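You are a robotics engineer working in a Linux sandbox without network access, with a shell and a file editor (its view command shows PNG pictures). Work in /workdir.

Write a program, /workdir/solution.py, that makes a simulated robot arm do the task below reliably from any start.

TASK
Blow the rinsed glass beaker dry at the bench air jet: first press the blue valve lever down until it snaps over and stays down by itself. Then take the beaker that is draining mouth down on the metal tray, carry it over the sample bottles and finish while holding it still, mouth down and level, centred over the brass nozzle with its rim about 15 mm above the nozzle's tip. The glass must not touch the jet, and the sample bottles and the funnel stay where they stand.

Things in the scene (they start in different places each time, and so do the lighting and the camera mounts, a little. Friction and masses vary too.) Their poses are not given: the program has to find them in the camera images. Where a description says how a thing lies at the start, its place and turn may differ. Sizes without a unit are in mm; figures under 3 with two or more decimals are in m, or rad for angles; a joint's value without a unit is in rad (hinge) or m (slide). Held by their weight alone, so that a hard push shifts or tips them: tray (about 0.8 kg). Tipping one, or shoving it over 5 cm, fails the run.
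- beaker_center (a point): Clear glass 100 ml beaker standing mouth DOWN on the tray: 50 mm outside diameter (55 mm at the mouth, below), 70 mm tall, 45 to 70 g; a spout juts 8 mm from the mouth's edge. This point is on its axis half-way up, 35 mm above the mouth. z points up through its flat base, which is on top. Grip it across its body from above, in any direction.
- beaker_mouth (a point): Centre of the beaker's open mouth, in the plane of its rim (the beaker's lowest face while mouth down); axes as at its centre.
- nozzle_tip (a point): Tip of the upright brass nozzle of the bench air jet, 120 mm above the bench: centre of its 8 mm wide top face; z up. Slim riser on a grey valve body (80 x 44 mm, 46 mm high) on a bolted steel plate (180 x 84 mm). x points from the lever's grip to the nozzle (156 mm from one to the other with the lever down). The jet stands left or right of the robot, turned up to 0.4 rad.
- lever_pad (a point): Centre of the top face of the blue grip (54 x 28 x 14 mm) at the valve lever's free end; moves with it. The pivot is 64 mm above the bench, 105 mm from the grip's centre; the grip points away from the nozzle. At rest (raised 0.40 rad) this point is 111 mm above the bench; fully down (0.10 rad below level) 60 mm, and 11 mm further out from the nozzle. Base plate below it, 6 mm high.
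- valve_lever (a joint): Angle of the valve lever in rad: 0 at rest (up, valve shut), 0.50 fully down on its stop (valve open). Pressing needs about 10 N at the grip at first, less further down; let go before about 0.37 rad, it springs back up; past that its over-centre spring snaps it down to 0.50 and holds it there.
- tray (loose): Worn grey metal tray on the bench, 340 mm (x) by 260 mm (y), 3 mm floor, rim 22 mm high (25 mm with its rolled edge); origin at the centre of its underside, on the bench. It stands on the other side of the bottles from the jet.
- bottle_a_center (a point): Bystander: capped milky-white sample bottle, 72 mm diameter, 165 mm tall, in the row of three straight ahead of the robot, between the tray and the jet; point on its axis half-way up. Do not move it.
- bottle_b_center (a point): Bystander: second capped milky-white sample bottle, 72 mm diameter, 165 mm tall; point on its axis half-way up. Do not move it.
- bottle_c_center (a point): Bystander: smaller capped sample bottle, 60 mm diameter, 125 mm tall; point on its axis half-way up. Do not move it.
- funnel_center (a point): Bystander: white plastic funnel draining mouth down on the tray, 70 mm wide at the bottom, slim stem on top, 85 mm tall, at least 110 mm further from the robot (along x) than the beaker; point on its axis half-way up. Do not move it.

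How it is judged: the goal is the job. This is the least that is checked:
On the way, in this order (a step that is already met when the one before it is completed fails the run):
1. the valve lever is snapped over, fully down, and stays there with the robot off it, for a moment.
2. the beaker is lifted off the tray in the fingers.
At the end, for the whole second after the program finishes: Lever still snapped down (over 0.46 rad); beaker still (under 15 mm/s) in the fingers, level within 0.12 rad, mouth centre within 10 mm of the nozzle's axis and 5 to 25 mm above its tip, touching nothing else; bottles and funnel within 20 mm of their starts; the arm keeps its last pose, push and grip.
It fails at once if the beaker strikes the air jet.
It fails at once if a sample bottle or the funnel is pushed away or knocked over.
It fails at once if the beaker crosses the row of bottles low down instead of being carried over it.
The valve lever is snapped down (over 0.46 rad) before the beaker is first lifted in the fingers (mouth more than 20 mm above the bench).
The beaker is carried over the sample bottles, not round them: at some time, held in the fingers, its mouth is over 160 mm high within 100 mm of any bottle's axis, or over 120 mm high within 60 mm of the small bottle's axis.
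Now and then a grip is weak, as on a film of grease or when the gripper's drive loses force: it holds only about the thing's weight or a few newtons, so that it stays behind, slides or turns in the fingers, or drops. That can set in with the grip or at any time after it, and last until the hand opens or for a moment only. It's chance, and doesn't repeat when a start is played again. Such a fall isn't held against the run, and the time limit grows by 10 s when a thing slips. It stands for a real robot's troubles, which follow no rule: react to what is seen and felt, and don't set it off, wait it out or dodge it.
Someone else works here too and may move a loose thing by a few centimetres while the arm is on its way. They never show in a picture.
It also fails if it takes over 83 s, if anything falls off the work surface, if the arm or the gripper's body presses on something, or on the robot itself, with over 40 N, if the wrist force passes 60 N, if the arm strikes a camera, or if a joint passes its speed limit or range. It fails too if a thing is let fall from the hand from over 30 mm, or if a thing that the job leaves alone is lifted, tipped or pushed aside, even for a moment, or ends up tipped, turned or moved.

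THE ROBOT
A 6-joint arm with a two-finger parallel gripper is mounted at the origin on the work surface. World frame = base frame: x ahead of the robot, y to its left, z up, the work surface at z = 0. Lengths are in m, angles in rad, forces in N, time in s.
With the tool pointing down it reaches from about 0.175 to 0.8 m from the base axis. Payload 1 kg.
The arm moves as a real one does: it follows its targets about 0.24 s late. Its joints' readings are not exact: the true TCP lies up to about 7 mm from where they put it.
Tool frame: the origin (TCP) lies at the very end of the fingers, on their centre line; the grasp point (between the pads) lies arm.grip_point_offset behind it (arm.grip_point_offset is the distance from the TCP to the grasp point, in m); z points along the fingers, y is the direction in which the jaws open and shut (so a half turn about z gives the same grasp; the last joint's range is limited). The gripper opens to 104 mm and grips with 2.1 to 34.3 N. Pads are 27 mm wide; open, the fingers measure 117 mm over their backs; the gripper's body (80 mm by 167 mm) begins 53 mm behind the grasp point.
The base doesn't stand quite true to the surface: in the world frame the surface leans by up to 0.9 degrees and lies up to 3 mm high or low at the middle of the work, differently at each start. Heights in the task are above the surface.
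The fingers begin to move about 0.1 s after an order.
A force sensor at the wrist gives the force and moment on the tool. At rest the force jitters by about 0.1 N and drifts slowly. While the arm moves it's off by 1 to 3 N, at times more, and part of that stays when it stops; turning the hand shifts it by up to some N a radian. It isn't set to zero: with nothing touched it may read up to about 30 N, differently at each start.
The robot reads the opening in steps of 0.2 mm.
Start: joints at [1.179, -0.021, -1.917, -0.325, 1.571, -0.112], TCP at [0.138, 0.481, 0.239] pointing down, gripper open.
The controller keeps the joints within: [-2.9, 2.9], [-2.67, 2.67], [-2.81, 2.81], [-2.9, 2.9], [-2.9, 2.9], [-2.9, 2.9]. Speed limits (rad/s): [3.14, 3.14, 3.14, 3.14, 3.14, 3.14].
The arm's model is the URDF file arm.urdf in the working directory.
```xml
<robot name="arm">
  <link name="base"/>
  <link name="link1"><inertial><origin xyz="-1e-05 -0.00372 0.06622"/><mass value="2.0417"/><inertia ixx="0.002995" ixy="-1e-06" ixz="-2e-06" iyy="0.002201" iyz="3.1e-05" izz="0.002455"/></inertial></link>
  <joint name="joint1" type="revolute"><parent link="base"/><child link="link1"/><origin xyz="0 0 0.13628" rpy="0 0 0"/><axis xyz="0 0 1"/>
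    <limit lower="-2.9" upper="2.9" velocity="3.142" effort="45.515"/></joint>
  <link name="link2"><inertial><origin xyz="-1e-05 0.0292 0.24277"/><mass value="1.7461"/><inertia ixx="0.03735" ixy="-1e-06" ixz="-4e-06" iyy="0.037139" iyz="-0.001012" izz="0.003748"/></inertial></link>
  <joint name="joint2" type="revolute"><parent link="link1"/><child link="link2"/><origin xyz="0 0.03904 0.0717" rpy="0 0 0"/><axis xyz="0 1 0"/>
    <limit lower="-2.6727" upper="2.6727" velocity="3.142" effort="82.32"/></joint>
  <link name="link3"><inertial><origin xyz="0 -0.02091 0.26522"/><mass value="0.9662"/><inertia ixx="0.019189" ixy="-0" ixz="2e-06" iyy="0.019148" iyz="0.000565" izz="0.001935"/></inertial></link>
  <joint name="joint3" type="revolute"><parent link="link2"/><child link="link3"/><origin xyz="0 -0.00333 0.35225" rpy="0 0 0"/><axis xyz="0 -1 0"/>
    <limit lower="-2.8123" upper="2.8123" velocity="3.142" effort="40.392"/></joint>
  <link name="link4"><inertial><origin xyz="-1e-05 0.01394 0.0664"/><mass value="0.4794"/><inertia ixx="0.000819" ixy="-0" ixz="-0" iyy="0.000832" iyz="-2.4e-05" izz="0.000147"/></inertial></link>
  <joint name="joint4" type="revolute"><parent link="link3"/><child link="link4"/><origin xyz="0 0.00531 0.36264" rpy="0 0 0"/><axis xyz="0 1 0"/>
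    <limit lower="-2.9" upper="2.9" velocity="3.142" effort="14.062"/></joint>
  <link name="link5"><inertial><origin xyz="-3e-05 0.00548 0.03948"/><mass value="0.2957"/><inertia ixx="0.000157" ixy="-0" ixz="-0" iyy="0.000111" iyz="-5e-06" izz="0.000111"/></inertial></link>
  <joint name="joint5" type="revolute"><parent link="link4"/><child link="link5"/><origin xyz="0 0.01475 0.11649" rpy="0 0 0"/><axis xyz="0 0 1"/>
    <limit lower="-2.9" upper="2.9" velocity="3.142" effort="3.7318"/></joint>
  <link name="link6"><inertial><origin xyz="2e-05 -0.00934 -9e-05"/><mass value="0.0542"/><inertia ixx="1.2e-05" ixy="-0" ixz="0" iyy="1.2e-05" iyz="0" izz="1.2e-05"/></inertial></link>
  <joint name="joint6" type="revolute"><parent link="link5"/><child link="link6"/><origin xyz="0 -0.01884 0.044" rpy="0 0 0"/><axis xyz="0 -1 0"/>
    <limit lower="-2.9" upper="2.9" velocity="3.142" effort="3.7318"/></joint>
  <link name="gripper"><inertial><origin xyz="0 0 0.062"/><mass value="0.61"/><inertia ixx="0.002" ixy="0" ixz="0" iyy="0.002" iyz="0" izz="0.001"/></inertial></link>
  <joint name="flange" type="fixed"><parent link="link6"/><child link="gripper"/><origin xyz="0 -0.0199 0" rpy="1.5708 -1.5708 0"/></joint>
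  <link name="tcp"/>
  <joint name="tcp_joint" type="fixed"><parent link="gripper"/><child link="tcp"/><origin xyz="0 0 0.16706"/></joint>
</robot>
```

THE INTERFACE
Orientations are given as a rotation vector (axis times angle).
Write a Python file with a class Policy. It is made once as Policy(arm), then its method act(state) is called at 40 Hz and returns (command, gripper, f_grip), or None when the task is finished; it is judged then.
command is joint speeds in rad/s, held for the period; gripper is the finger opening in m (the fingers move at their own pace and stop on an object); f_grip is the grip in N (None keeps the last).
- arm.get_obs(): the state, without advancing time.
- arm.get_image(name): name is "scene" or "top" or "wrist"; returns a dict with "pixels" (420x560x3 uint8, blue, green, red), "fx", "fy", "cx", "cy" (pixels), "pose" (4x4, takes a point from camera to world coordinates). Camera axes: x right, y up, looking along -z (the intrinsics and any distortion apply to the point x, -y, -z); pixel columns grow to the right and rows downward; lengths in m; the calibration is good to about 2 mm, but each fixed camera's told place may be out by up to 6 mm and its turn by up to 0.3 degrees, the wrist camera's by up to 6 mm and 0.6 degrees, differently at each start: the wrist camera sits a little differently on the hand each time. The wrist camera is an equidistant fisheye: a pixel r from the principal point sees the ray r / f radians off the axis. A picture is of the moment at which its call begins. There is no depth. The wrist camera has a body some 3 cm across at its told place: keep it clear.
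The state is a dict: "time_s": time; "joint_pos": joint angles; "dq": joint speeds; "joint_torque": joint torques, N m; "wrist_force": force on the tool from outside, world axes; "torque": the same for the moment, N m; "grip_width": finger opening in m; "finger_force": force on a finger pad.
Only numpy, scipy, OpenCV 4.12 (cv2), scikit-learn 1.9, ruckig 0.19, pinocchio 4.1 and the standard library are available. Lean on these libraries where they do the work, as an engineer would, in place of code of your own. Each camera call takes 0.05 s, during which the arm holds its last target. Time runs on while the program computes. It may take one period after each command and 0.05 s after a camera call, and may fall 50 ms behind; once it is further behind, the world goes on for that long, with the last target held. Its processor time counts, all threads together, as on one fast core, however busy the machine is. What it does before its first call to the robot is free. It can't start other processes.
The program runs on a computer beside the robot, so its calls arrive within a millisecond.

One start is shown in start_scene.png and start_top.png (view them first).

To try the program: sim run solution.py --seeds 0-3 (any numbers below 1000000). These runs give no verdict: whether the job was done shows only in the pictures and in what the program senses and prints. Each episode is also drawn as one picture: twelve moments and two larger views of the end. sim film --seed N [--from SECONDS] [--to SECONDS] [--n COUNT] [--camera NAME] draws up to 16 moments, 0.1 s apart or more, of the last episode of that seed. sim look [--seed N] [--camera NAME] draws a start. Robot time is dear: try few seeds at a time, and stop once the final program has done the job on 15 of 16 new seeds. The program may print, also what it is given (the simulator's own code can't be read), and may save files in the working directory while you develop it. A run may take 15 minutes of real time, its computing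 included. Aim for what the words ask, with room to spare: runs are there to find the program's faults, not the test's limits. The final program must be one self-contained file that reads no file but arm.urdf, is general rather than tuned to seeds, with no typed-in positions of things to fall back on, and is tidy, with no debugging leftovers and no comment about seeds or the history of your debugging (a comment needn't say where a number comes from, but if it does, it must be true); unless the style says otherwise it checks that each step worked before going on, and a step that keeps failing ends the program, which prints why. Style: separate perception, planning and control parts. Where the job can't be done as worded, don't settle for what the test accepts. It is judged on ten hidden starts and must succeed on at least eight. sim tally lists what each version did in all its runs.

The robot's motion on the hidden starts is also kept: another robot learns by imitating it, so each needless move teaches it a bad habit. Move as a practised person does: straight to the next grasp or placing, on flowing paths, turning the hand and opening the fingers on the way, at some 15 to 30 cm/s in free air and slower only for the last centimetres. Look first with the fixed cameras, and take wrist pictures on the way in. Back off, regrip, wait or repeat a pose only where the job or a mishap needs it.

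View /workdir/start_scene.png

View /workdir/start_top.png

```bash
cd /workdir; ls -la; sim --help; sim run --help; sim look --help; sim film --help; nproc; python -V; cat arm.urdf | head -60
```

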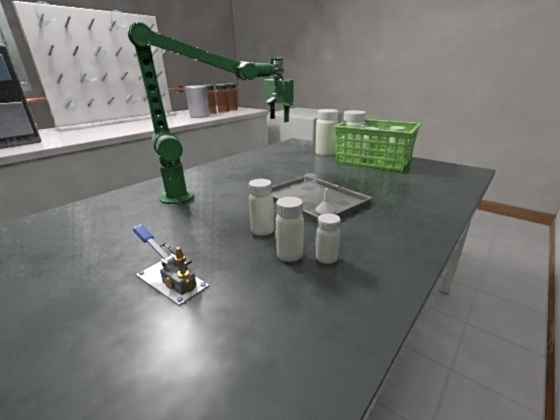

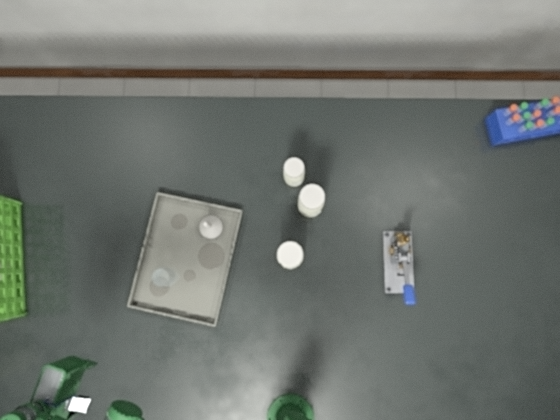

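```text
total 580
drwxr-xr-x  3 agent agent   4096 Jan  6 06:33 .
drwxr-xr-x 23 root  root    4096 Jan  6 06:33 ..
-rw-r--r--  1 agent agent   3043 Jan  1  1970 arm.urdf
drwxr-xr-x  2 agent agent   4096 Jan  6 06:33 pics
-rw-r--r--  1 agent agent 292510 Jan  1  1970 start_scene.png
-rw-r--r--  1 agent agent 279020 Jan  1  1970 start_top.png
usage: sim [-h] {run,look,film,tally} ...

positional arguments:
  {run,look,film,tally}

options:
  -h, --help            show this help message and exit
usage: sim run [-h] [--seeds SEEDS] [--film] program

positional arguments:
  program

options:
  -h, --help     show this help message and exit
  --seeds SEEDS
  --film
usage: sim look [-h] [--seed SEED] [--camera CAMERA]

options:
  -h, --help       show this help message and exit
  --seed SEED
  --camera CAMERA
usage: sim film [-h] [--seed SEED] [--from START] [--to STOP] [--n N]
                [--camera CAMERA]

options:
  -h, --help       show this help message and exit
  --seed SEED
  --from START
  --to STOP
  --n N
  --camera CAMERA
4
Python 3.13.15
<robot name="arm">
  <link name="base"/>
  <link name="link1"><inertial><origin xyz="-1e-05 -0.00372 0.06622"/><mass value="2.0417"/><inertia ixx="0.002995" ixy="-1e-06" ixz="-2e-06" iyy="0.002201" iyz="3.1e-05" izz="0.002455"/></inertial></link>
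  <joint name="joint1" type="revolute"><parent link="base"/><child link="link1"/><origin xyz="0 0 0.13628" rpy="0 0 0"/><axis xyz="0 0 1"/>
    <limit lower="-2.9" upper="2.9" velocity="3.142" effort="45.515"/></joint>
  <link name="link2"><inertial><origin xyz="-1e-05 0.0292 0.24277"/><mass value="1.7461"/><inertia ixx="0.03735" ixy="-1e-06" ixz="-4e-06" iyy="0.037139" iyz="-0.001012" izz="0.003748"/></inertial></link>
  <joint name="joint2" type="revolute"><parent link="link1"/><child link="link2"/><origin xyz="0 0.03904 0.0717" rpy="0 0 0"/><axis xyz="0 1 0"/>
    <limit lower="-2.6727" upper="2.6727" velocity="3.142" effort="82.32"/></joint>
  <link name="link3"><inertial><origin xyz="0 -0.02091 0.26522"/><mass value="0.9662"/><inertia ixx="0.019189" ixy="-0" ixz="2e-06" iyy="0.019148" iyz="0.000565" izz="0.001935"/></inertial></link>
  <joint name="joint3" type="revolute"><parent link="link2"/><child link="link3"/><origin xyz="0 -0.00333 0.35225" rpy="0 0 0"/><axis xyz="0 -1 0"/>
    <limit lower="-2.8123" upper="2.8123" velocity="3.142" effort="40.392"/></joint>
  <link name="link4"><inertial><origin xyz="-1e-05 0.01394 0.0664"/><mass value="0.4794"/><inertia ixx="0.000819" ixy="-0" ixz="-0" iyy="0.000832" iyz="-2.4e-05" izz="0.000147"/></inertial></link>
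  <joint name="joint4" type="revolute"><parent link="link3"/><child link="link4"/><origin xyz="0 0.00531 0.36264" rpy="0 0 0"/><axis xyz="0 1 0"/>
    <limit lower="-2.9" upper="2.9" velocity="3.142" effort="14.062"/></joint>
  <link name="link5"><inertial><origin xyz="-3e-05 0.00548 0.03948"/><mass value="0.2957"/><inertia ixx="0.000157" ixy="-0" ixz="-0" iyy="0.000111" iyz="-5e-06" izz="0.000111"/></inertial></link>
  <joint name="joint5" type="revolute"><parent link="link4"/><child link="link5"/><origin xyz="0 0.01475 0.11649" rpy="0 0 0"/><axis xyz="0 0 1"/>
    <limit lower="-2.9" upper="2.9" velocity="3.142" effort="3.7318"/></joint>
  <link name="link6"><inertial><origin xyz="2e-05 -0.00934 -9e-05"/><mass value="0.0542"/><inertia ixx="1.2e-05" ixy="-0" ixz="0" iyy="1.2e-05" iyz="0" izz="1.2e-05"/></inertial></link>
  <joint name="joint6" type="revolute"><parent link="link5"/><child link="link6"/><origin xyz="0 -0.01884 0.044" rpy="0 0 0"/><axis xyz="0 -1 0"/>
    <limit lower="-2.9" upper="2.9" velocity="3.142" effort="3.7318"/></joint>
  <link name="gripper"><inertial><origin xyz="0 0 0.062"/><mass value="0.61"/><inertia ixx="0.002" ixy="0" ixz="0" iyy="0.002" iyz="0" izz="0.001"/></inertial></link>
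  <joint name="flange" type="fixed"><parent link="link6"/><child link="gripper"/><origin xyz="0 -0.0199 0" rpy="1.5708 -1.5708 0"/></joint>
  <link name="tcp"/>
  <joint name="tcp_joint" type="fixed"><parent link="gripper"/><child link="tcp"/><origin xyz="0 0 0.16706"/></joint>
</robot>
```

```bash
cd /workdir; for s in 1 2 3 4 5 6; do sim look --seed $s --camera top; done; sim look --seed 1 --camera wrist; sim look --seed 1; ls -la pics
```

```text
picture: /workdir/pics/look_1.png
picture: /workdir/pics/look_2.png
picture: /workdir/pics/look_3.png
picture: /workdir/pics/look_4.png
picture: /workdir/pics/look_5.png
picture: /workdir/pics/look_6.png
picture: /workdir/pics/look_7.png
picture: /workdir/pics/look_8.png
total 2200
drwxr-xr-x 2 agent agent   4096 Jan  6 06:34 .
drwxr-xr-x 3 agent agent   4096 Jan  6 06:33 ..
-rw-r--r-- 1 agent agent 284079 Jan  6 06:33 look_1.png
-rw-r--r-- 1 agent agent 281105 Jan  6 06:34 look_2.png
-rw-r--r-- 1 agent agent 281468 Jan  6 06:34 look_3.png
-rw-r--r-- 1 agent agent 281392 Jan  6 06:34 look_4.png
-rw-r--r-- 1 agent agent 280039 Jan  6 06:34 look_5.png
-rw-r--r-- 1 agent agent 279850 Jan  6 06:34 look_6.png
-rw-r--r-- 1 agent agent 245566 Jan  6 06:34 look_7.png
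-rw-r--r-- 1 agent agent 295507 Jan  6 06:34 look_8.png
```

```bash
cd /workdir; python -c "
import cv2,numpy as np
I=[cv2.imread(f'pics/look_{i}.png') for i in range(1,9)]
print([i.shape for i in I])
cv2.imwrite('/tmp/m.png',np.vstack([np.hstack(I[0:3]),np.hstack(I[3:6]),np.hstack([I[6],I[7],I[7]*0])]))"
```

View /tmp/m.png

```text
[(420, 560, 3), (420, 560, 3), (420, 560, 3), (420, 560, 3), (420, 560, 3), (420, 560, 3), (420, 560, 3), (420, 560, 3)]
```

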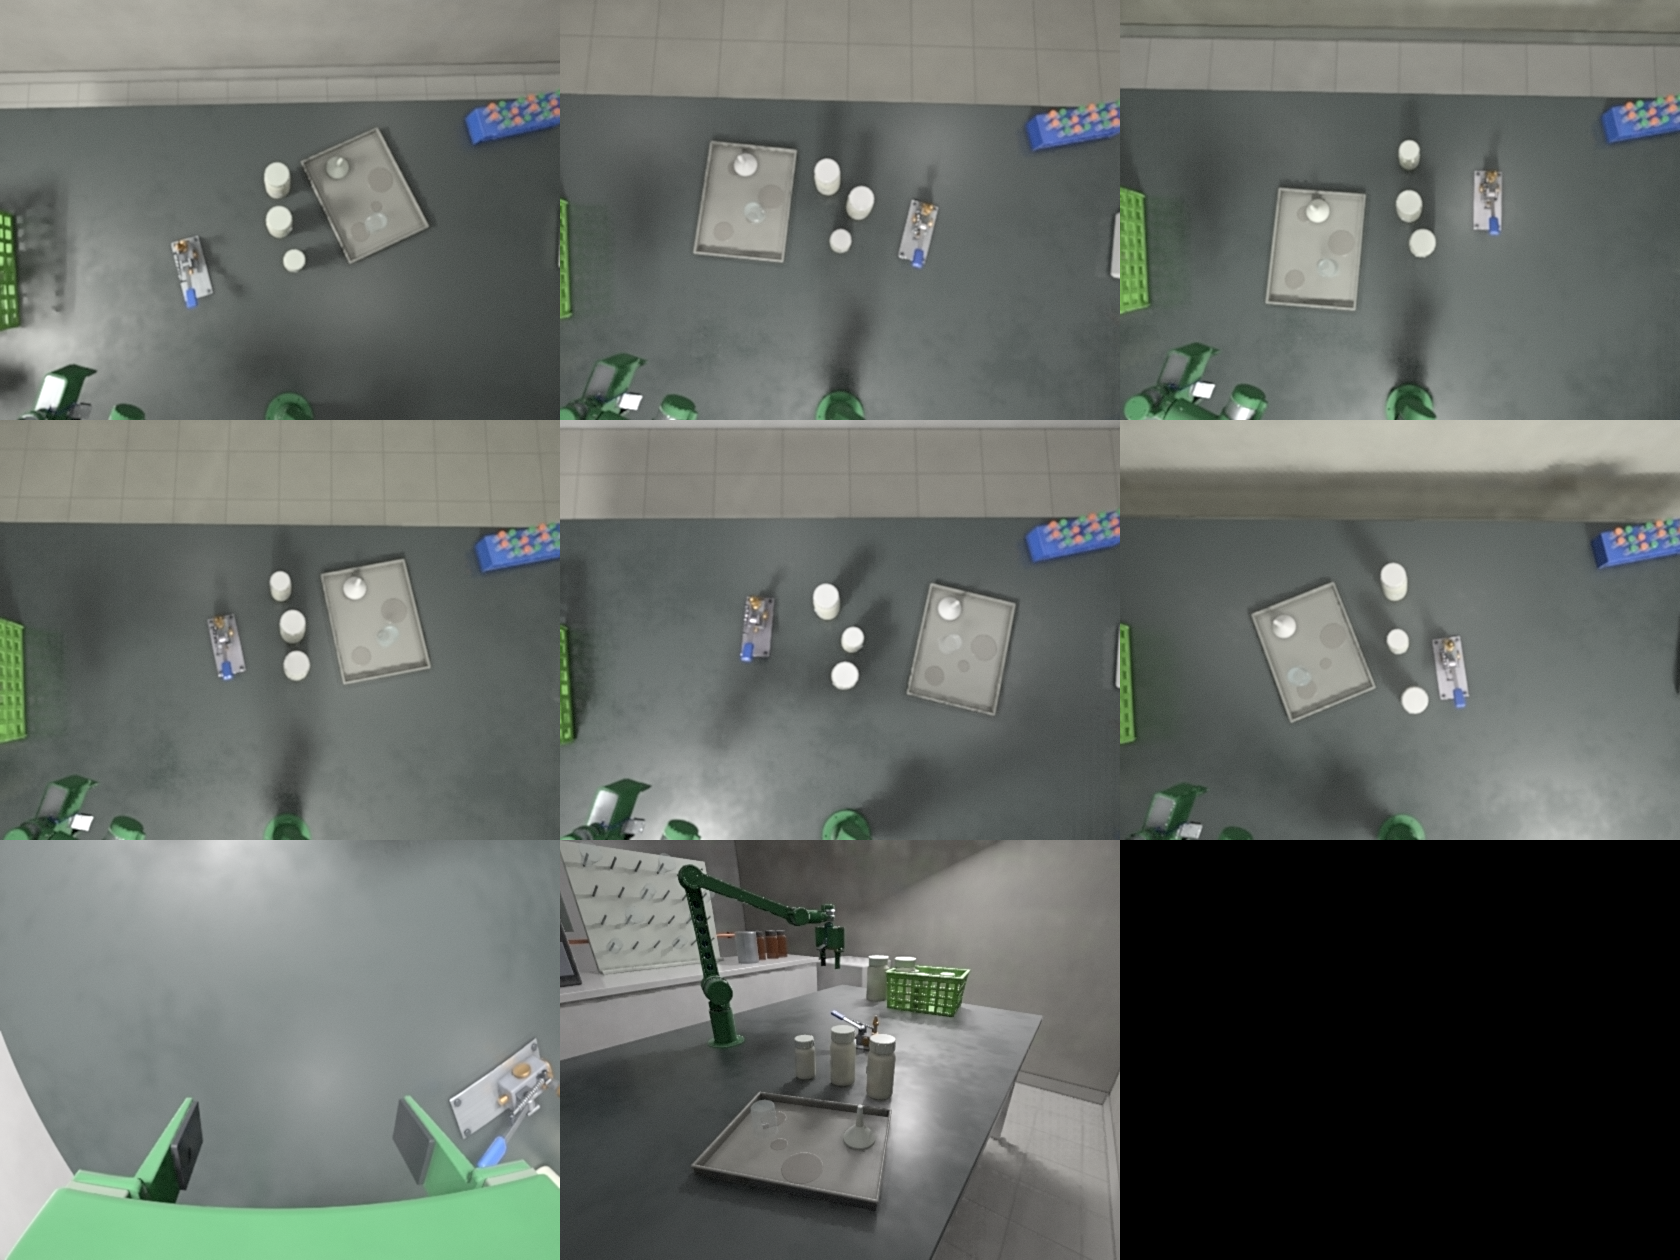

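```bash
cd /workdir; mkdir -p dev data; cat > dev/probe0.py <<'E'
import pickle,time,os,numpy as np
class Policy:
    def __init__(s,arm):
        s.arm=arm
    def act(s,st):
        d={n:s.arm.get_image(n) for n in('top','scene','wrist')}
        d['st']=st
        k=len([f for f in os.listdir('/workdir/data') if f.startswith('s0_')])
        pickle.dump(d,open(f'/workdir/data/s0_{time.time():.3f}.pkl','wb'))
        np.set_printoptions(precision=4,suppress=True)
        print(s.arm.grip_point_offset,[a for a in dir(s.arm) if a[0]!='_'],st)
        for n in('top','scene','wrist'): print(n,{k:v for k,v in d[n].items() if k!='pixels'})
        return None
E
time sim run dev/probe0.py --seeds 0-1; ls data pics; sim tally
```

```text
seed 0: ran (1.45 s)
  peaks (forces smoothed over 0.04 s; joint_speed as a share of its limit): {'wrist_N': 0.01, 'joint_speed': 0.0}
  printed:
    0.0115 ['MotionError', 'get_image', 'get_obs', 'grip_point_offset'] {'time_s': 0.0, 'joint_pos': array([ 1.1813, -0.0192, -1.9165, -0.3201,  1.5724, -0.1118]), 'dq': array([ 0.0005, -0.0003, -0.0006,  0.0002, -0.0012, -0.0002]), 'joint_torque': array([ 0.0102, -8.4435, 10.1517, -1.8855, -0.0112,  0.0135]), 'wrist_force': array([  6.38  ,  12.3544, -20.6995]), 'torque': array([ 0.3128, -0.3854, -0.1326]), 'finger_force': 0.0, 'grip_width': 0.103739}
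    top {'fx': 409.54403022977175, 'fy': 409.54403022977175, 'cx': 285.3687092757181, 'cy': 212.66929918070693, 'pose': array([[-0.0073,  0.9887, -0.1495,  0.4057],
           [-1.    , -0.0082, -0.0053, -0.0142],
           [-0.0065,  0.1495,  0.9887,  1.227 ],
           [ 0.    ,  0.    ,  0.    ,  1.    ]])}
    scene {'fx': 300.4893142981423, 'fy': 300.4893142981423, 'cx': 285.36527171515564, 'cy': 215.69705292444135, 'pose': array([[ 0.7968, -0.2801,  0.5354,  1.0098],
           [ 0.6042,  0.3599, -0.7109, -0.5849],
           [ 0.0064,  0.8899,  0.456 ,  0.4714],
           [ 0.    ,  0.    ,  0.    ,  1.    ]])}
    wrist {'fx': 326.2914657757126, 'fy': 326.2914657757126, 'cx': 277.8708001070225, 'cy': 209.8874728671764, 'pose': array([[ 0.9617,  0.2592,  0.0895,  0.1453],
           [-0.2742,  0.9115,  0.3066,  0.5668],
           [-0.0021, -0.3194,  0.9476,  0.3823],
           [ 0.    ,  0.    ,  0.    ,  1.    ]])}
seed 1: ran (1.45 s)
  peaks (forces smoothed over 0.04 s; joint_speed as a share of its limit): {'wrist_N': 0.01, 'joint_speed': 0.0}
  printed:
    0.0115 ['MotionError', 'get_image', 'get_obs', 'grip_point_offset'] {'time_s': 0.0, 'joint_pos': array([ 1.1814, -0.0206, -1.9203, -0.3202,  1.5725, -0.1118]), 'dq': array([-0.0002, -0.0001, -0.0009, -0.0001,  0.0012,  0.0007]), 'joint_torque': array([ -0.1116, -10.3985,   9.1664,  -1.8405,   0.0134,   0.0315]), 'wrist_force': array([  1.8652, -11.7122,  -5.3359]), 'torque': array([-0.1243,  0.0461, -0.1298]), 'finger_force': 0.0, 'grip_width': 0.103739}
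    top {'fx': 409.54403022977175, 'fy': 409.54403022977175, 'cx': 285.3687092757181, 'cy': 212.66929918070693, 'pose': array([[-0.0203,  0.9892, -0.1452,  0.4024],
           [-0.9998, -0.0203,  0.0013,  0.0073],
           [-0.0017,  0.1452,  0.9894,  1.2482],
           [ 0.    ,  0.    ,  0.    ,  1.    ]])}
    scene {'fx': 300.4893142981423, 'fy': 300.4893142981423, 'cx': 285.36527171515564, 'cy': 215.69705292444135, 'pose': array([[ 0.8065, -0.2407,  0.54  ,  1.0183],
           [ 0.5912,  0.3343, -0.734 , -0.6042],
           [-0.0038,  0.9112,  0.4119,  0.4317],
           [ 0.    ,  0.    ,  0.    ,  1.    ]])}
    wrist {'fx': 326.2914657757126, 'fy': 326.2914657757126, 'cx': 277.8708001070225, 'cy': 209.8874728671764, 'pose': array([[ 0.9617,  0.2589,  0.0903,  0.1449],
           [-0.2742,  0.9108,  0.3085,  0.566 ],
           [-0.0024, -0.3214,  0.9469,  0.3809],
           [ 0.    ,  0.    ,  0.    ,  1.    ]])}
2 run
data:
s0_1799217286.227.pkl
s0_1799217287.529.pkl

pics:
look_1.png
look_2.png
look_3.png
look_4.png
look_5.png
look_6.png
look_7.png
look_8.png
version 1, dev/probe0.py: 2 runs, on seeds 0-1; peak wrist force 0 N, highest fall 0 mm, largest shift of a thing to be left alone 0 mm
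The program as it stands hasn't run.

real	0m7.985s
user	0m0.035s
sys	0m0.009s
```

```bash
cd /workdir; sim run dev/probe0.py --seeds 2-13 | grep -c ran; cd data; i=0; for f in $(ls s0_*|sort); do mv $f start_$i.pkl; i=$((i+1)); done; cd ..; python -c "
import pickle,cv2,numpy as np
D=[pickle.load(open(f'data/start_{i}.pkl','rb')) for i in range(14)]
for d in D: print(d['top']['pose'][:3,3].round(3),d['scene']['pose'][:3,3].round(3))
cv2.imwrite('/tmp/m.png',np.vstack([np.hstack([d['scene']['pixels'] for d in D[i:i+3]]) for i in (2,5,8,11)]))
cv2.imwrite('/tmp/m2.png',np.vstack([np.hstack([cv2.resize(d['top']['pixels'][100:330,110:460],None,fx=1.6,fy=1.6,interpolation=cv2.INTER_CUBIC) for d in D[i:i+3]]) for i in (2,5,8,11)]))
"
```

View /tmp/m.png

View /tmp/m2.png

```text
12
[ 0.406 -0.014  1.227] [ 1.01  -0.585  0.471]
[0.402 0.007 1.248] [ 1.018 -0.604  0.432]
[ 0.401 -0.003  1.252] [ 1.029 -0.564  0.461]
[3.940e-01 1.000e-03 1.247e+00] [ 1.021 -0.592  0.463]
[0.395 0.01  1.252] [ 1.027 -0.578  0.453]
[0.399 0.002 1.235] [ 1.016 -0.6    0.452]
[ 0.439 -0.012  1.242] [ 1.017 -0.59   0.463]
[ 0.377 -0.018  1.229] [ 0.999 -0.602  0.433]
[0.425 0.016 1.243] [ 1.044 -0.582  0.433]
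[0.411 0.013 1.251] [ 1.022 -0.572  0.444]
[ 0.438 -0.008  1.257] [ 1.018 -0.579  0.452]
[0.387 0.005 1.252] [ 1.002 -0.562  0.461]
[0.394 0.024 1.237] [ 1.011 -0.572  0.48 ]
[ 0.434 -0.002  1.253] [ 1.039 -0.583  0.456]
```

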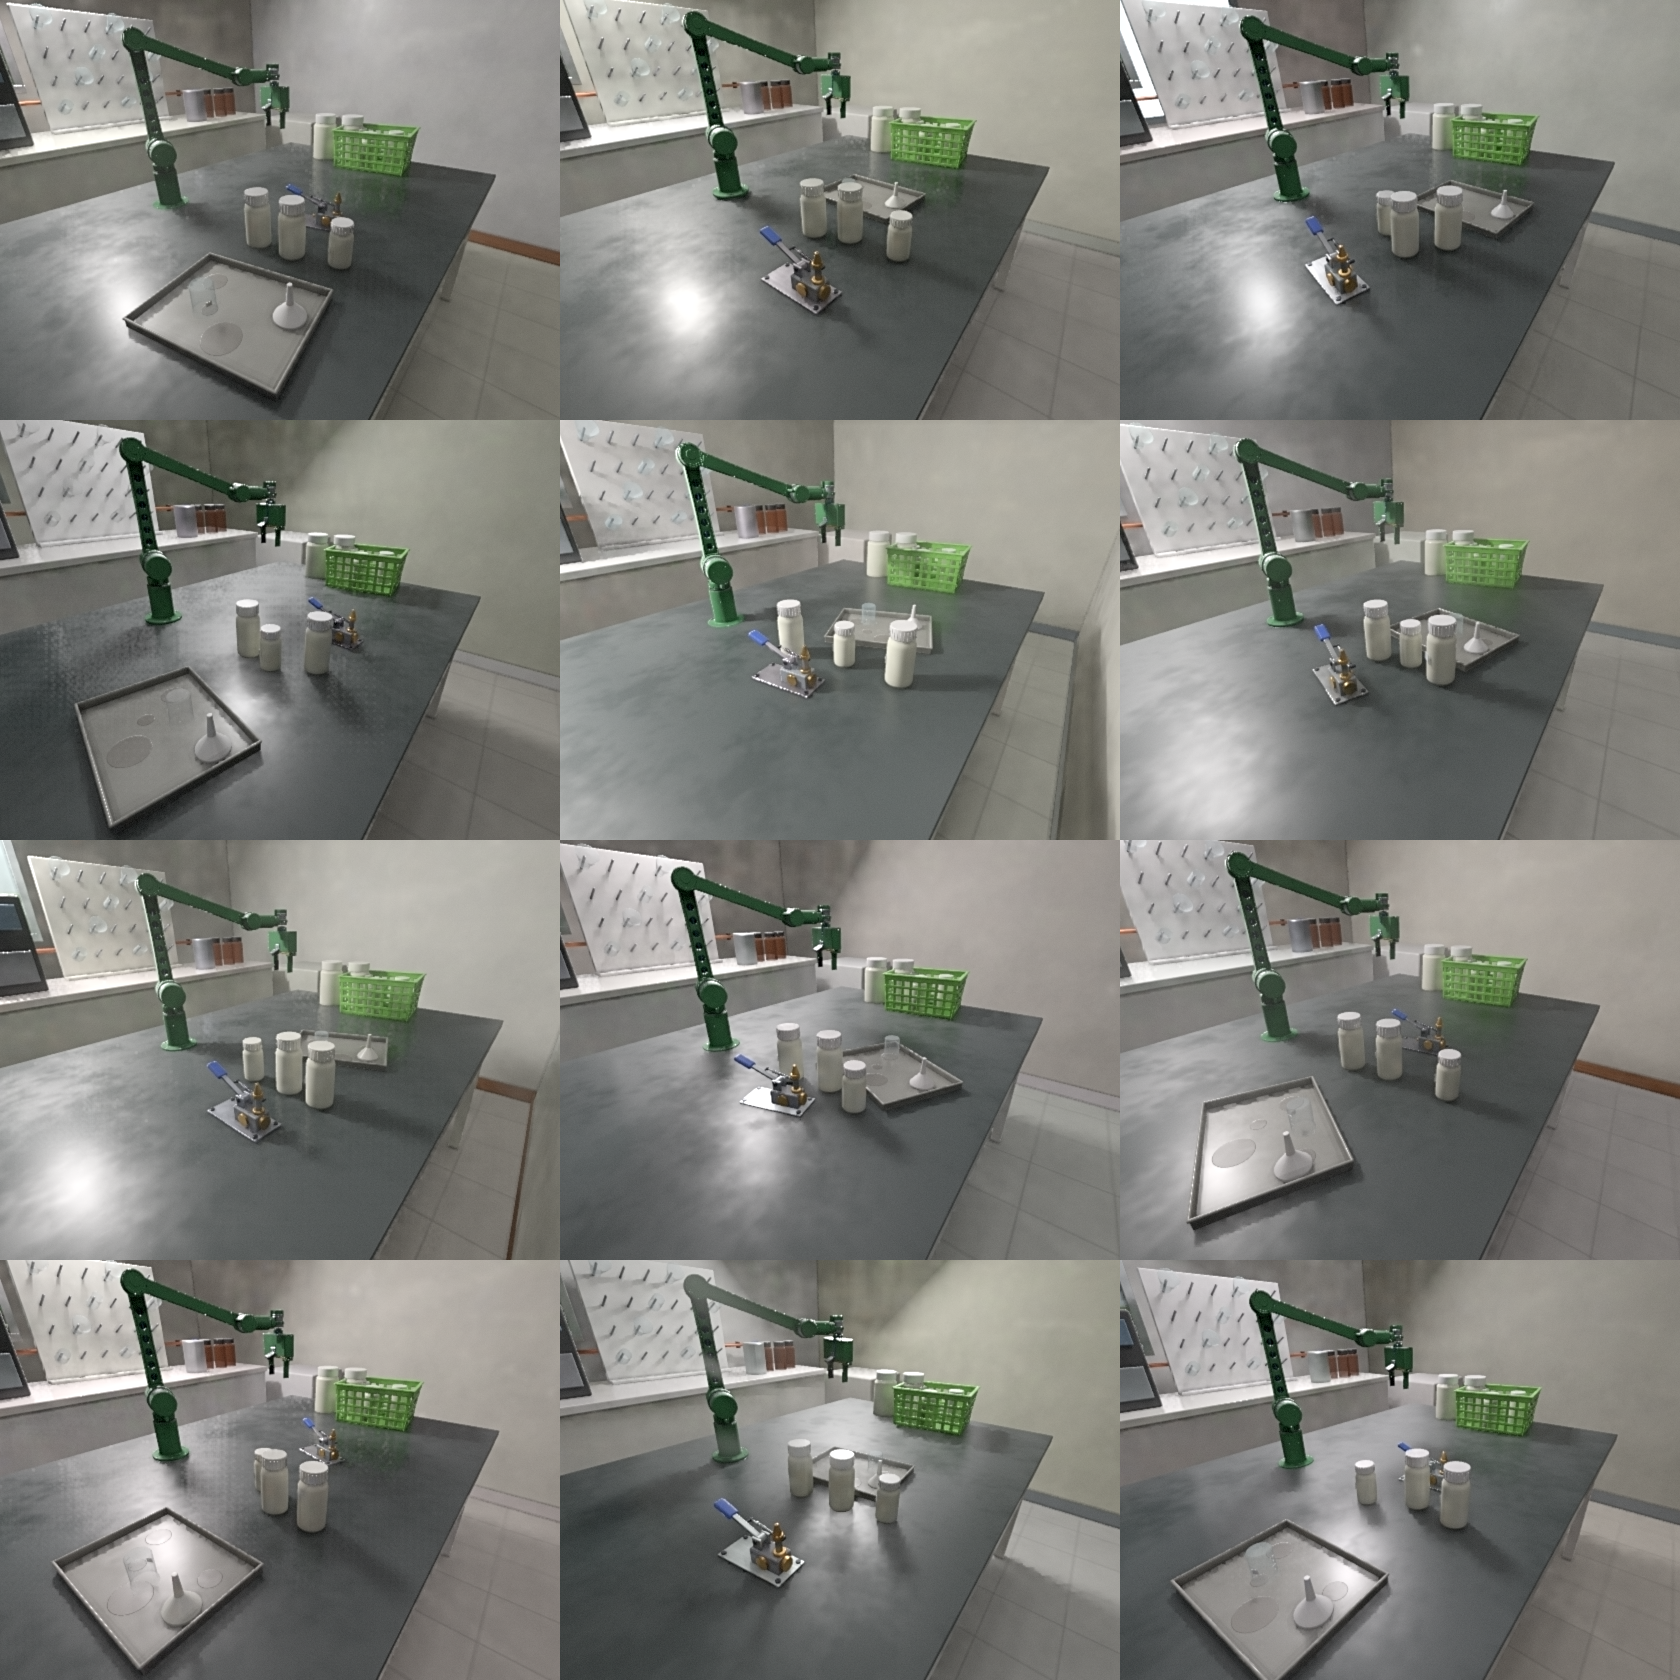

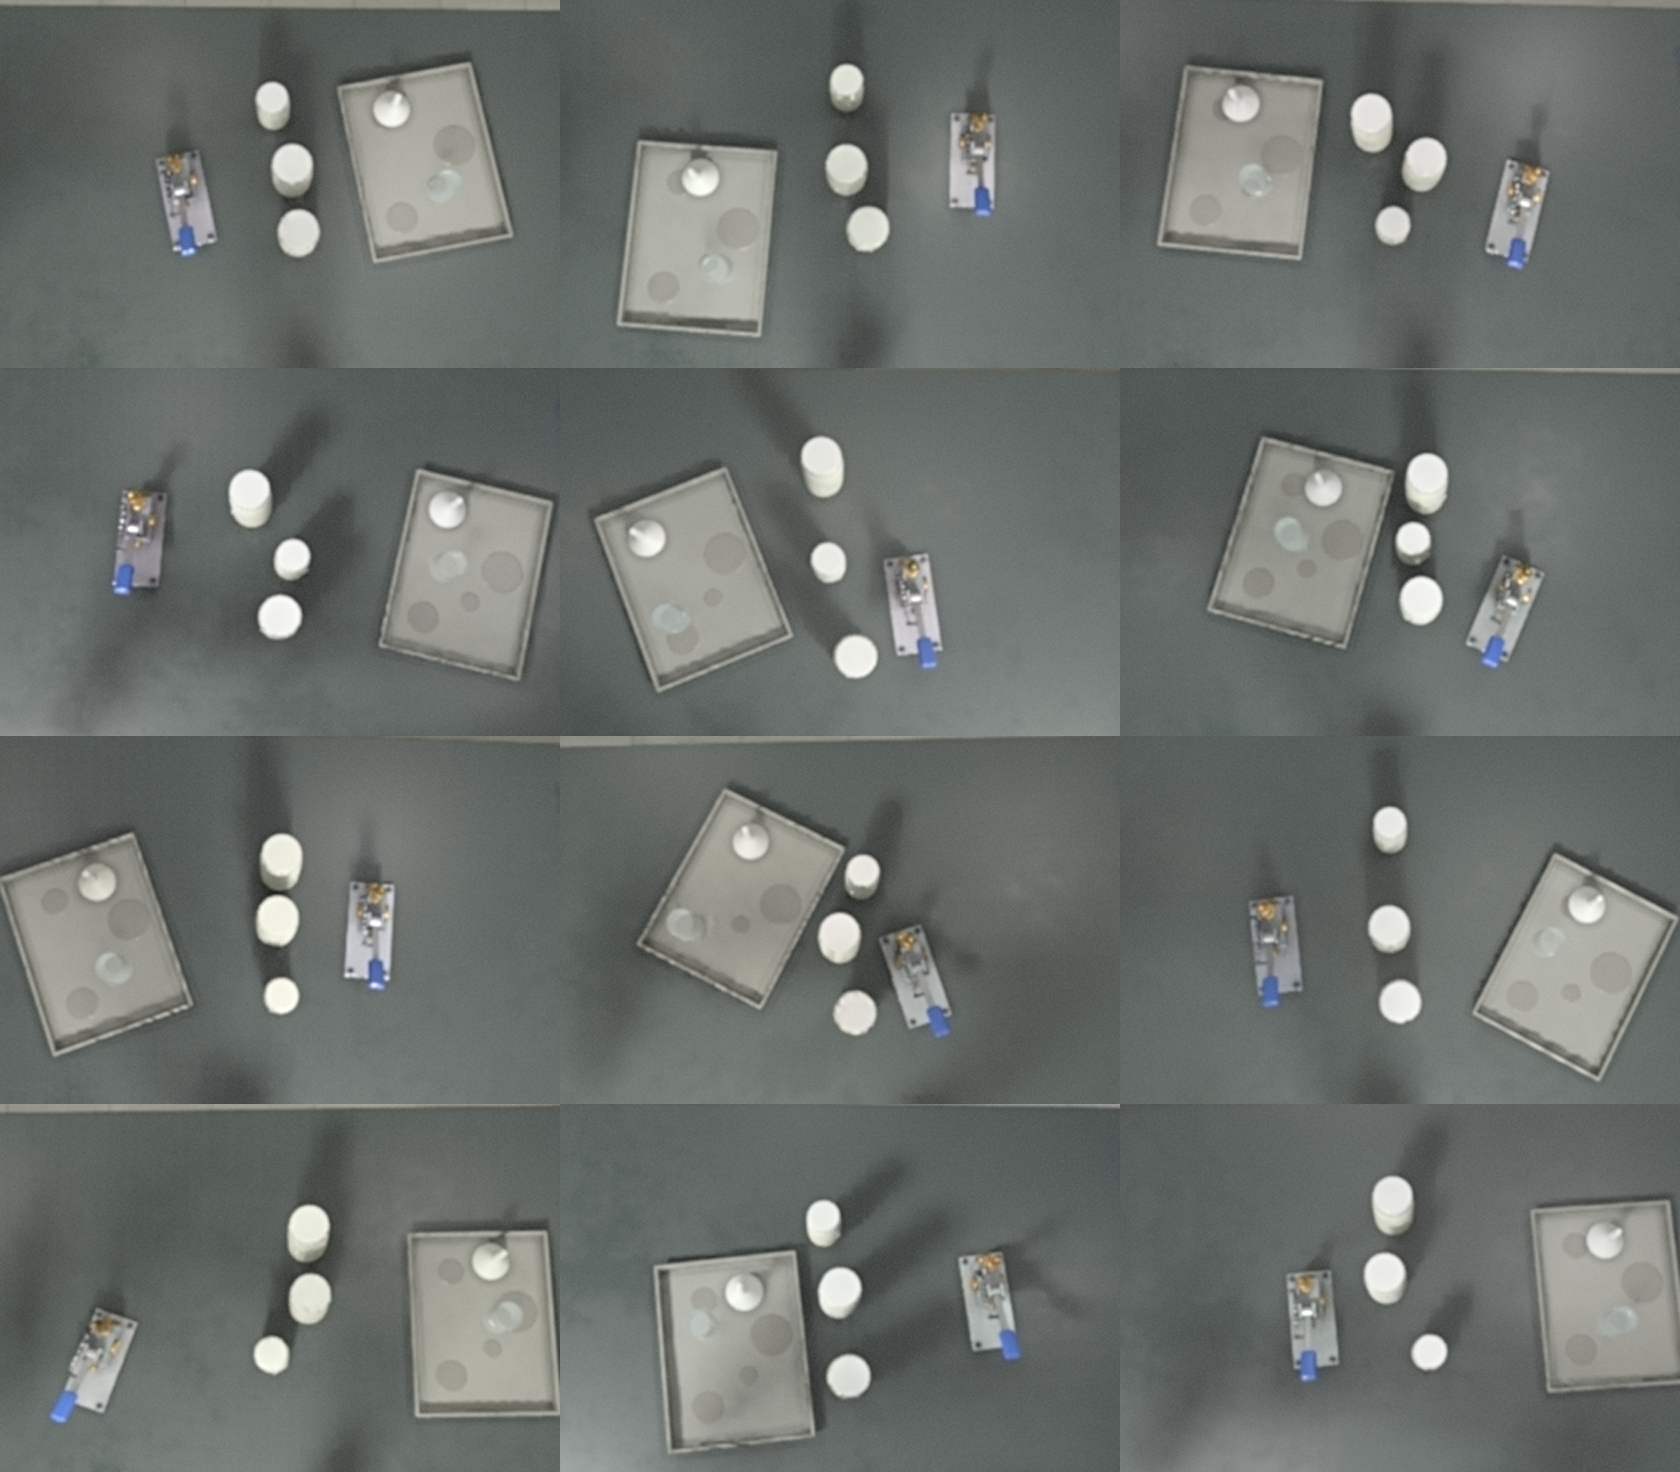

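```bash
cd /workdir; cat > dev/ortho.py <<'E'
import pickle,cv2,numpy as np
def proj(c,P):
    p=(P-c['pose'][:3,3])@c['pose'][:3,:3]
    return np.stack([c['cx']+c['fx']*p[...,0]/-p[...,2],c['cy']+c['fy']*p[...,1]/p[...,2]],-1)
def ortho(c,z,x0=.15,x1=.8,y0=-.6,y1=.6,r=.0015):
    X,Y=np.meshgrid(np.arange(x1,x0,-r),np.arange(y1,y0,-r),indexing='ij')
    uv=proj(c,np.stack([X,Y,X*0+z],-1)).astype(np.float32)
    return cv2.remap(c['pixels'],uv[...,0],uv[...,1],cv2.INTER_CUBIC)
D=[pickle.load(open(f'data/start_{i}.pkl','rb')) for i in range(14)]
o=[]
for i in (0,1,5,9,11,12):
    im=ortho(D[i]['top'],.02)
    lab=cv2.cvtColor(im.astype(np.float32)/255,cv2.COLOR_BGR2Lab)
    f=im.astype(np.float32)+1
    t=cv2.GaussianBlur(np.log(f[...,0]*f[...,1])/2-np.log(f[...,2]),(0,0),2)
    o.append(np.hstack([im,cv2.cvtColor(np.clip(128+t*1500,0,255).astype(np.uint8),cv2.COLOR_GRAY2BGR)]))
cv2.imwrite('/tmp/m.png',np.vstack(o[:3]));cv2.imwrite('/tmp/m2.png',np.vstack(o[3:]))
E
python dev/ortho.py
```

View /tmp/m.png

View /tmp/m2.png

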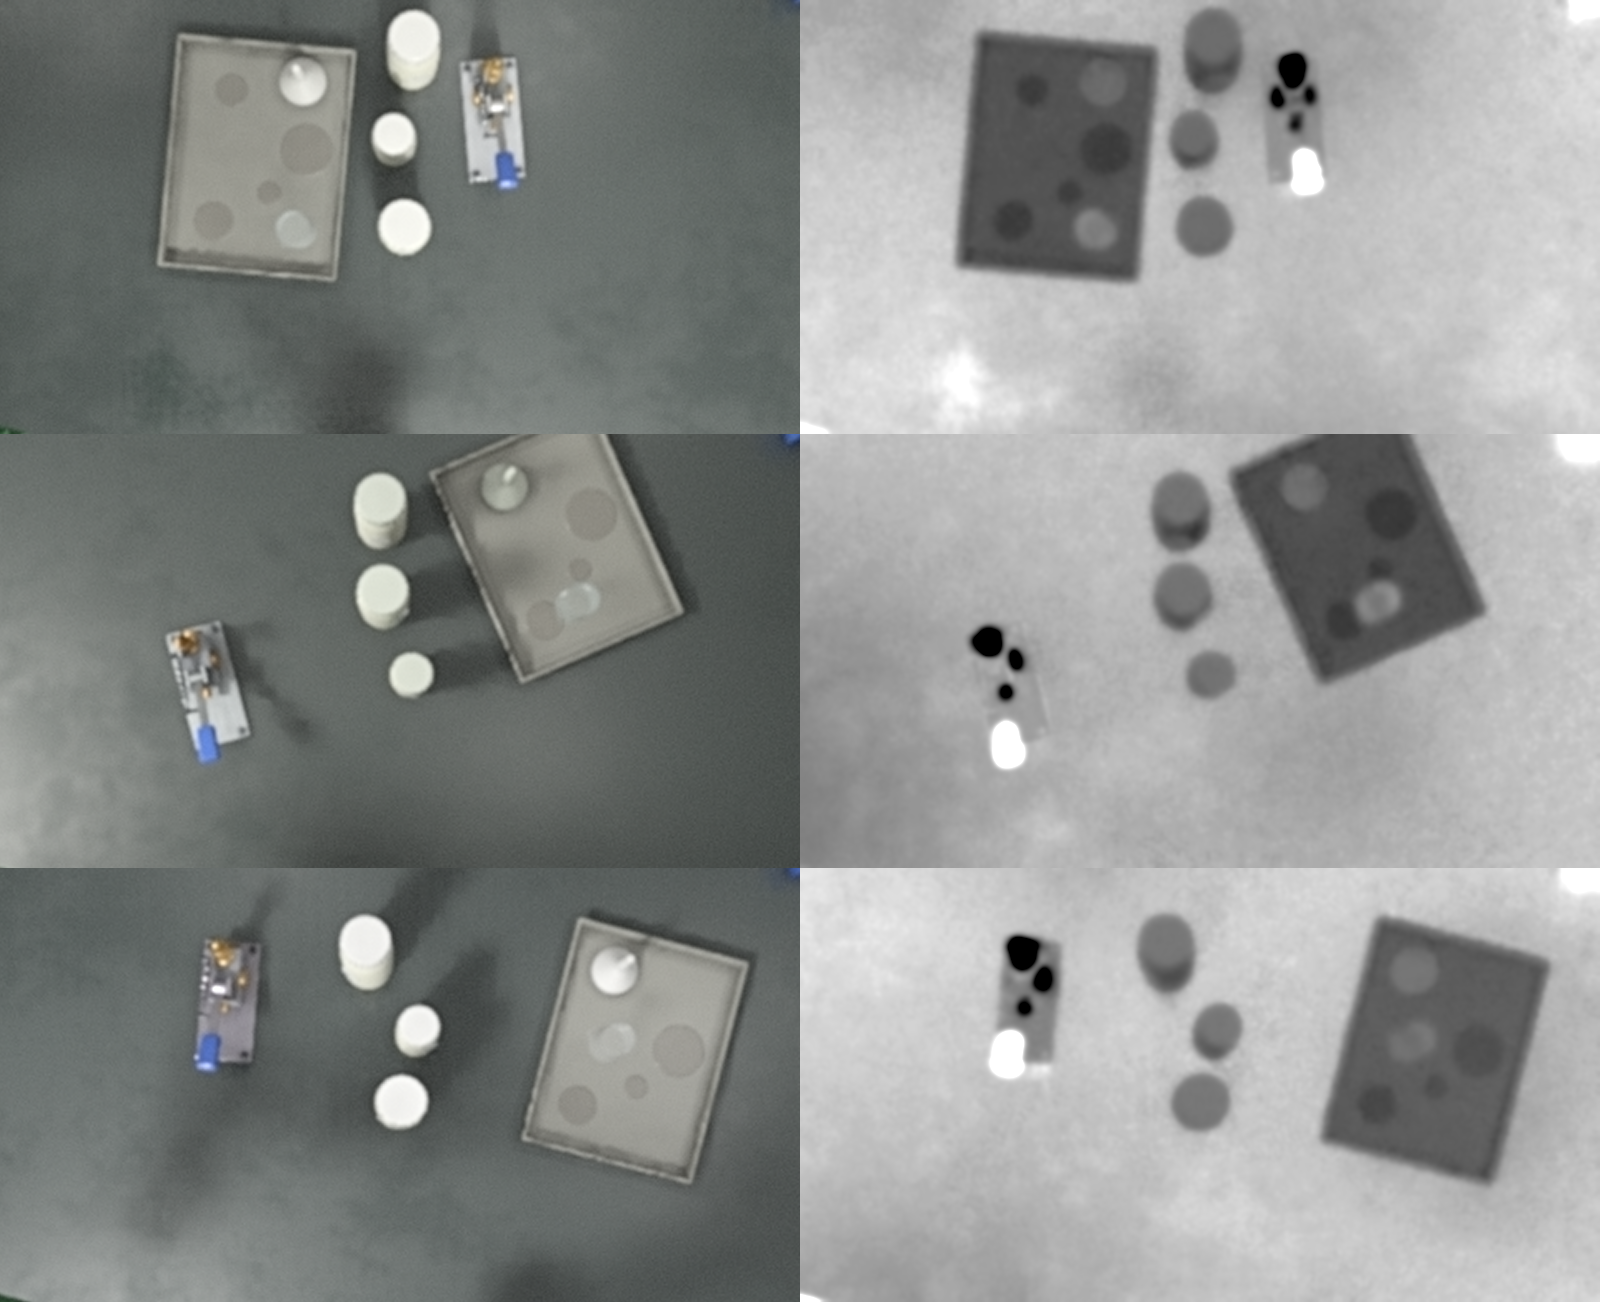

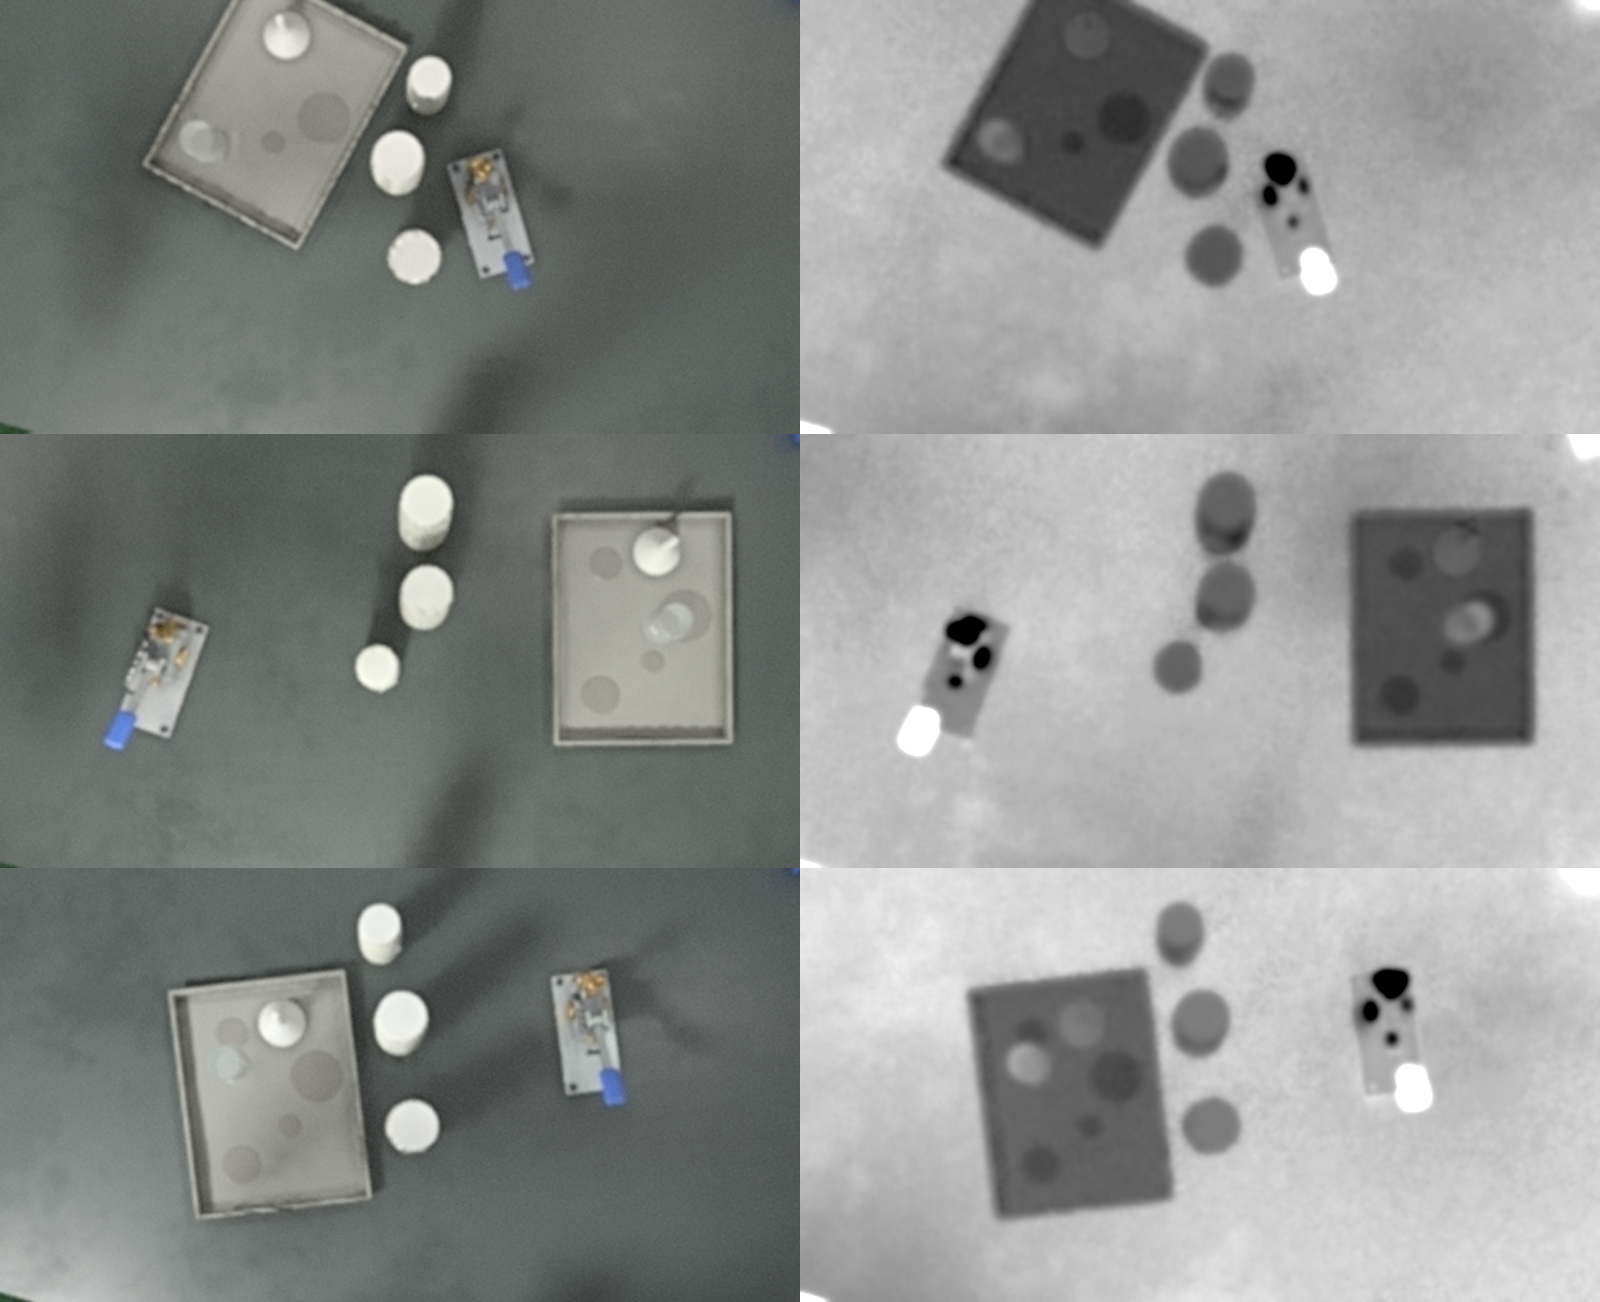

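```bash
cd /workdir; cat > dev/base.py <<'E'
import cv2, numpy as np, pinocchio as pin
cv2.setNumThreads(1)
class Arm:
    def __init__(s):
        s.m=pin.buildModelFromUrdf('/workdir/arm.urdf'); s.d=s.m.createData(); s.f=s.m.getFrameId('tcp')
    def fk(s,q):
        pin.framesForwardKinematics(s.m,s.d,np.asarray(q,float)); return s.d.oMf[s.f].homogeneous.copy()
    def ik(s,T,q):
        q=q.copy()
        for _ in range(20):
            A=s.fk(q); e=np.r_[T[:3,3]-A[:3,3],pin.log3(T[:3,:3]@A[:3,:3].T)]
            if np.abs(e).max()<1e-6:break
            J=pin.computeFrameJacobian(s.m,s.d,q,s.f,pin.LOCAL_WORLD_ALIGNED)
            q+=np.linalg.solve(J.T@J+1e-6*np.eye(6),J.T@e)
        return q
def proj(c,P):
    p=(P-c['pose'][:3,3])@c['pose'][:3,:3]
    return np.stack([c['cx']+c['fx']*p[...,0]/-p[...,2],c['cy']+c['fy']*p[...,1]/p[...,2]],-1)
R=.002;X0,Y0=.12,-.62
def survey(c):
    X,Y=np.meshgrid(np.arange(X0,.92,R),np.arange(Y0,.62,R))
    uv=proj(c,np.stack([X,Y,X*0+.02],-1)).astype(np.float32)
    f=cv2.remap(c['pixels'],uv[...,0],uv[...,1],cv2.INTER_LINEAR).astype(np.float32)+1
    lg=np.log(f); t=cv2.GaussianBlur((lg[...,0]+lg[...,1])/2-lg[...,2],(0,0),1.5); t-=np.median(t)
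    L=f.mean(2); C=c['pose'][:3,3]
    def at(p,z):
        w=np.array([X0+R*p[0],Y0+R*p[1],.02]); return C+(w-C)*(z-C[2])/(.02-C[2])
    n,lab,st,ce=cv2.connectedComponentsWithStats((lg[...,0]-lg[...,2]>.45).astype(np.uint8))
    k=[i for i in range(1,n) if 250<st[i,4]<900 and X0+R*ce[i,0]<.7][0]
    pad=at(ce[k],.108)
    n,lab,st,ce=cv2.connectedComponentsWithStats((t<-.2).astype(np.uint8))
    k=max([i for i in range(1,n) if np.linalg.norm(at(ce[i],.07)-pad)<.2],key=lambda i:st[i,4])
    noz=at(ce[k],.075);noz[2]=.12
    warm=(t<-.035).astype(np.uint8)
    warm=cv2.morphologyEx(warm,cv2.MORPH_CLOSE,np.ones((3,3)))
    cs,_=cv2.findContours(warm,cv2.RETR_EXTERNAL,cv2.CHAIN_APPROX_SIMPLE); cv2.drawContours(warm,cs,-1,1,-1)
    dt=cv2.distanceTransform(warm,cv2.DIST_L2,5)
    core=dt>40
    core[:,340:]=0
    inner=cv2.distanceTransform((~core).astype(np.uint8),cv2.DIST_L2,5)<28
    g=cv2.GaussianBlur(t,(0,0),5); 
    g2=np.where(inner,g,-9); 
    Ls=np.where(inner,cv2.GaussianBlur(L,(0,0),5),0)
    cand=[]
    for _ in range(2):
        j,i=np.unravel_index(g2.argmax(),g2.shape); cand.append((at((i,j),.04),g2[j,i]-np.median(g[inner]))); cv2.circle(g2,(int(i),int(j)),30,-9,-1)
    cand.sort(key=lambda a:a[0][0])
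    return pad,noz,cand
if __name__=='__main__':
    import pickle
    np.set_printoptions(precision=3,suppress=True)
    A=Arm()
    for i in range(14):
        d=pickle.load(open(f'data/start_{i}.pkl','rb')); p,n,c=survey(d['top']); print(i,p,n,round(np.linalg.norm((p-n)[:2]),3),c)
        if i<3: print(np.linalg.inv(A.fk(d['st']['joint_pos']))@d['wrist']['pose']*1000)
    print(A.fk(d['st']['joint_pos']))
E
python dev/base.py
```

```text
0 [ 0.537 -0.148  0.108] [ 0.684 -0.133  0.12 ] 0.147 [(array([0.461, 0.163, 0.04 ]), np.float32(0.028819673)), (array([0.666, 0.139, 0.04 ]), np.float32(0.01622064))]
[[  -0.117  949.611  313.432   85.014]
 [1000.       0.186   -0.191  -15.58 ]
 [  -0.24   313.432 -949.611 -145.783]
 [   0.       0.       0.    1000.   ]]
1 [0.339 0.268 0.108] [0.484 0.304 0.12 ] 0.15 [(array([ 0.553, -0.277,  0.04 ]), np.float32(0.03338884)), (array([ 0.707, -0.149,  0.04 ]), np.float32(0.021151684))]
[[  -0.114  949.611  313.43    85.007]
 [1000.       0.186   -0.199  -15.586]
 [  -0.247  313.43  -949.611 -145.789]
 [   0.       0.       0.    1000.   ]]
2 [0.473 0.179 0.108] [0.614 0.211 0.12 ] 0.145 [(array([ 0.595, -0.301,  0.04 ]), np.float32(0.044452988)), (array([ 0.721, -0.197,  0.04 ]), np.float32(0.015664022))]
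[[  -0.115  949.701  313.158   85.032]
 [1000.       0.197   -0.23   -15.582]
 [  -0.28   313.158 -949.701 -145.886]
 [   0.       0.       0.    1000.   ]]
3 [ 0.524 -0.229  0.108] [ 0.673 -0.23   0.12 ] 0.149 [(array([0.398, 0.254, 0.04 ]), np.float32(0.032730002)), (array([0.551, 0.281, 0.04 ]), np.float32(0.010095604))]
4 [ 0.453 -0.211  0.108] [ 0.598 -0.246  0.12 ] 0.149 [(array([0.597, 0.274, 0.04 ]), np.float32(0.039534174)), (array([0.725, 0.297, 0.04 ]), np.float32(0.018254198))]
5 [0.517 0.265 0.108] [0.662 0.254 0.12 ] 0.145 [(array([ 0.544, -0.328,  0.04 ]), np.float32(0.014064241)), (array([ 0.64 , -0.311,  0.04 ]), np.float32(0.016021028))]
6 [ 0.402 -0.156  0.108] [ 0.551 -0.132  0.12 ] 0.15 [(array([0.462, 0.319, 0.04 ]), np.float32(0.050300814)), (array([0.593, 0.348, 0.04 ]), np.float32(0.0100282505))]
7 [ 0.4   -0.145  0.108] [ 0.537 -0.199  0.12 ] 0.148 [(array([0.618, 0.234, 0.04 ]), np.float32(0.050071016)), (array([0.685, 0.169, 0.04 ]), np.float32(0.019169994))]
Traceback (most recent call last):
  File "/workdir/dev/base.py", line 54, in <module>
    d=pickle.load(open(f'data/start_{i}.pkl','rb')); p,n,c=survey(d['top']); print(i,p,n,round(np.linalg.norm((p-n)[:2]),3),c)
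                                                           ~~~~~~^^^^^^^^^^
  File "/workdir/dev/base.py", line 29, in survey
    k=[i for i in range(1,n) if 250<st[i,4]<900 and X0+R*ce[i,0]<.7][0]
      ~~~~~~~~~~~~~~~~~~~~~~~~~~~~~~~~~~~~~~~~~~~~~~~~~~~~~~~~~~~~~~^^^
IndexError: list index out of range
```

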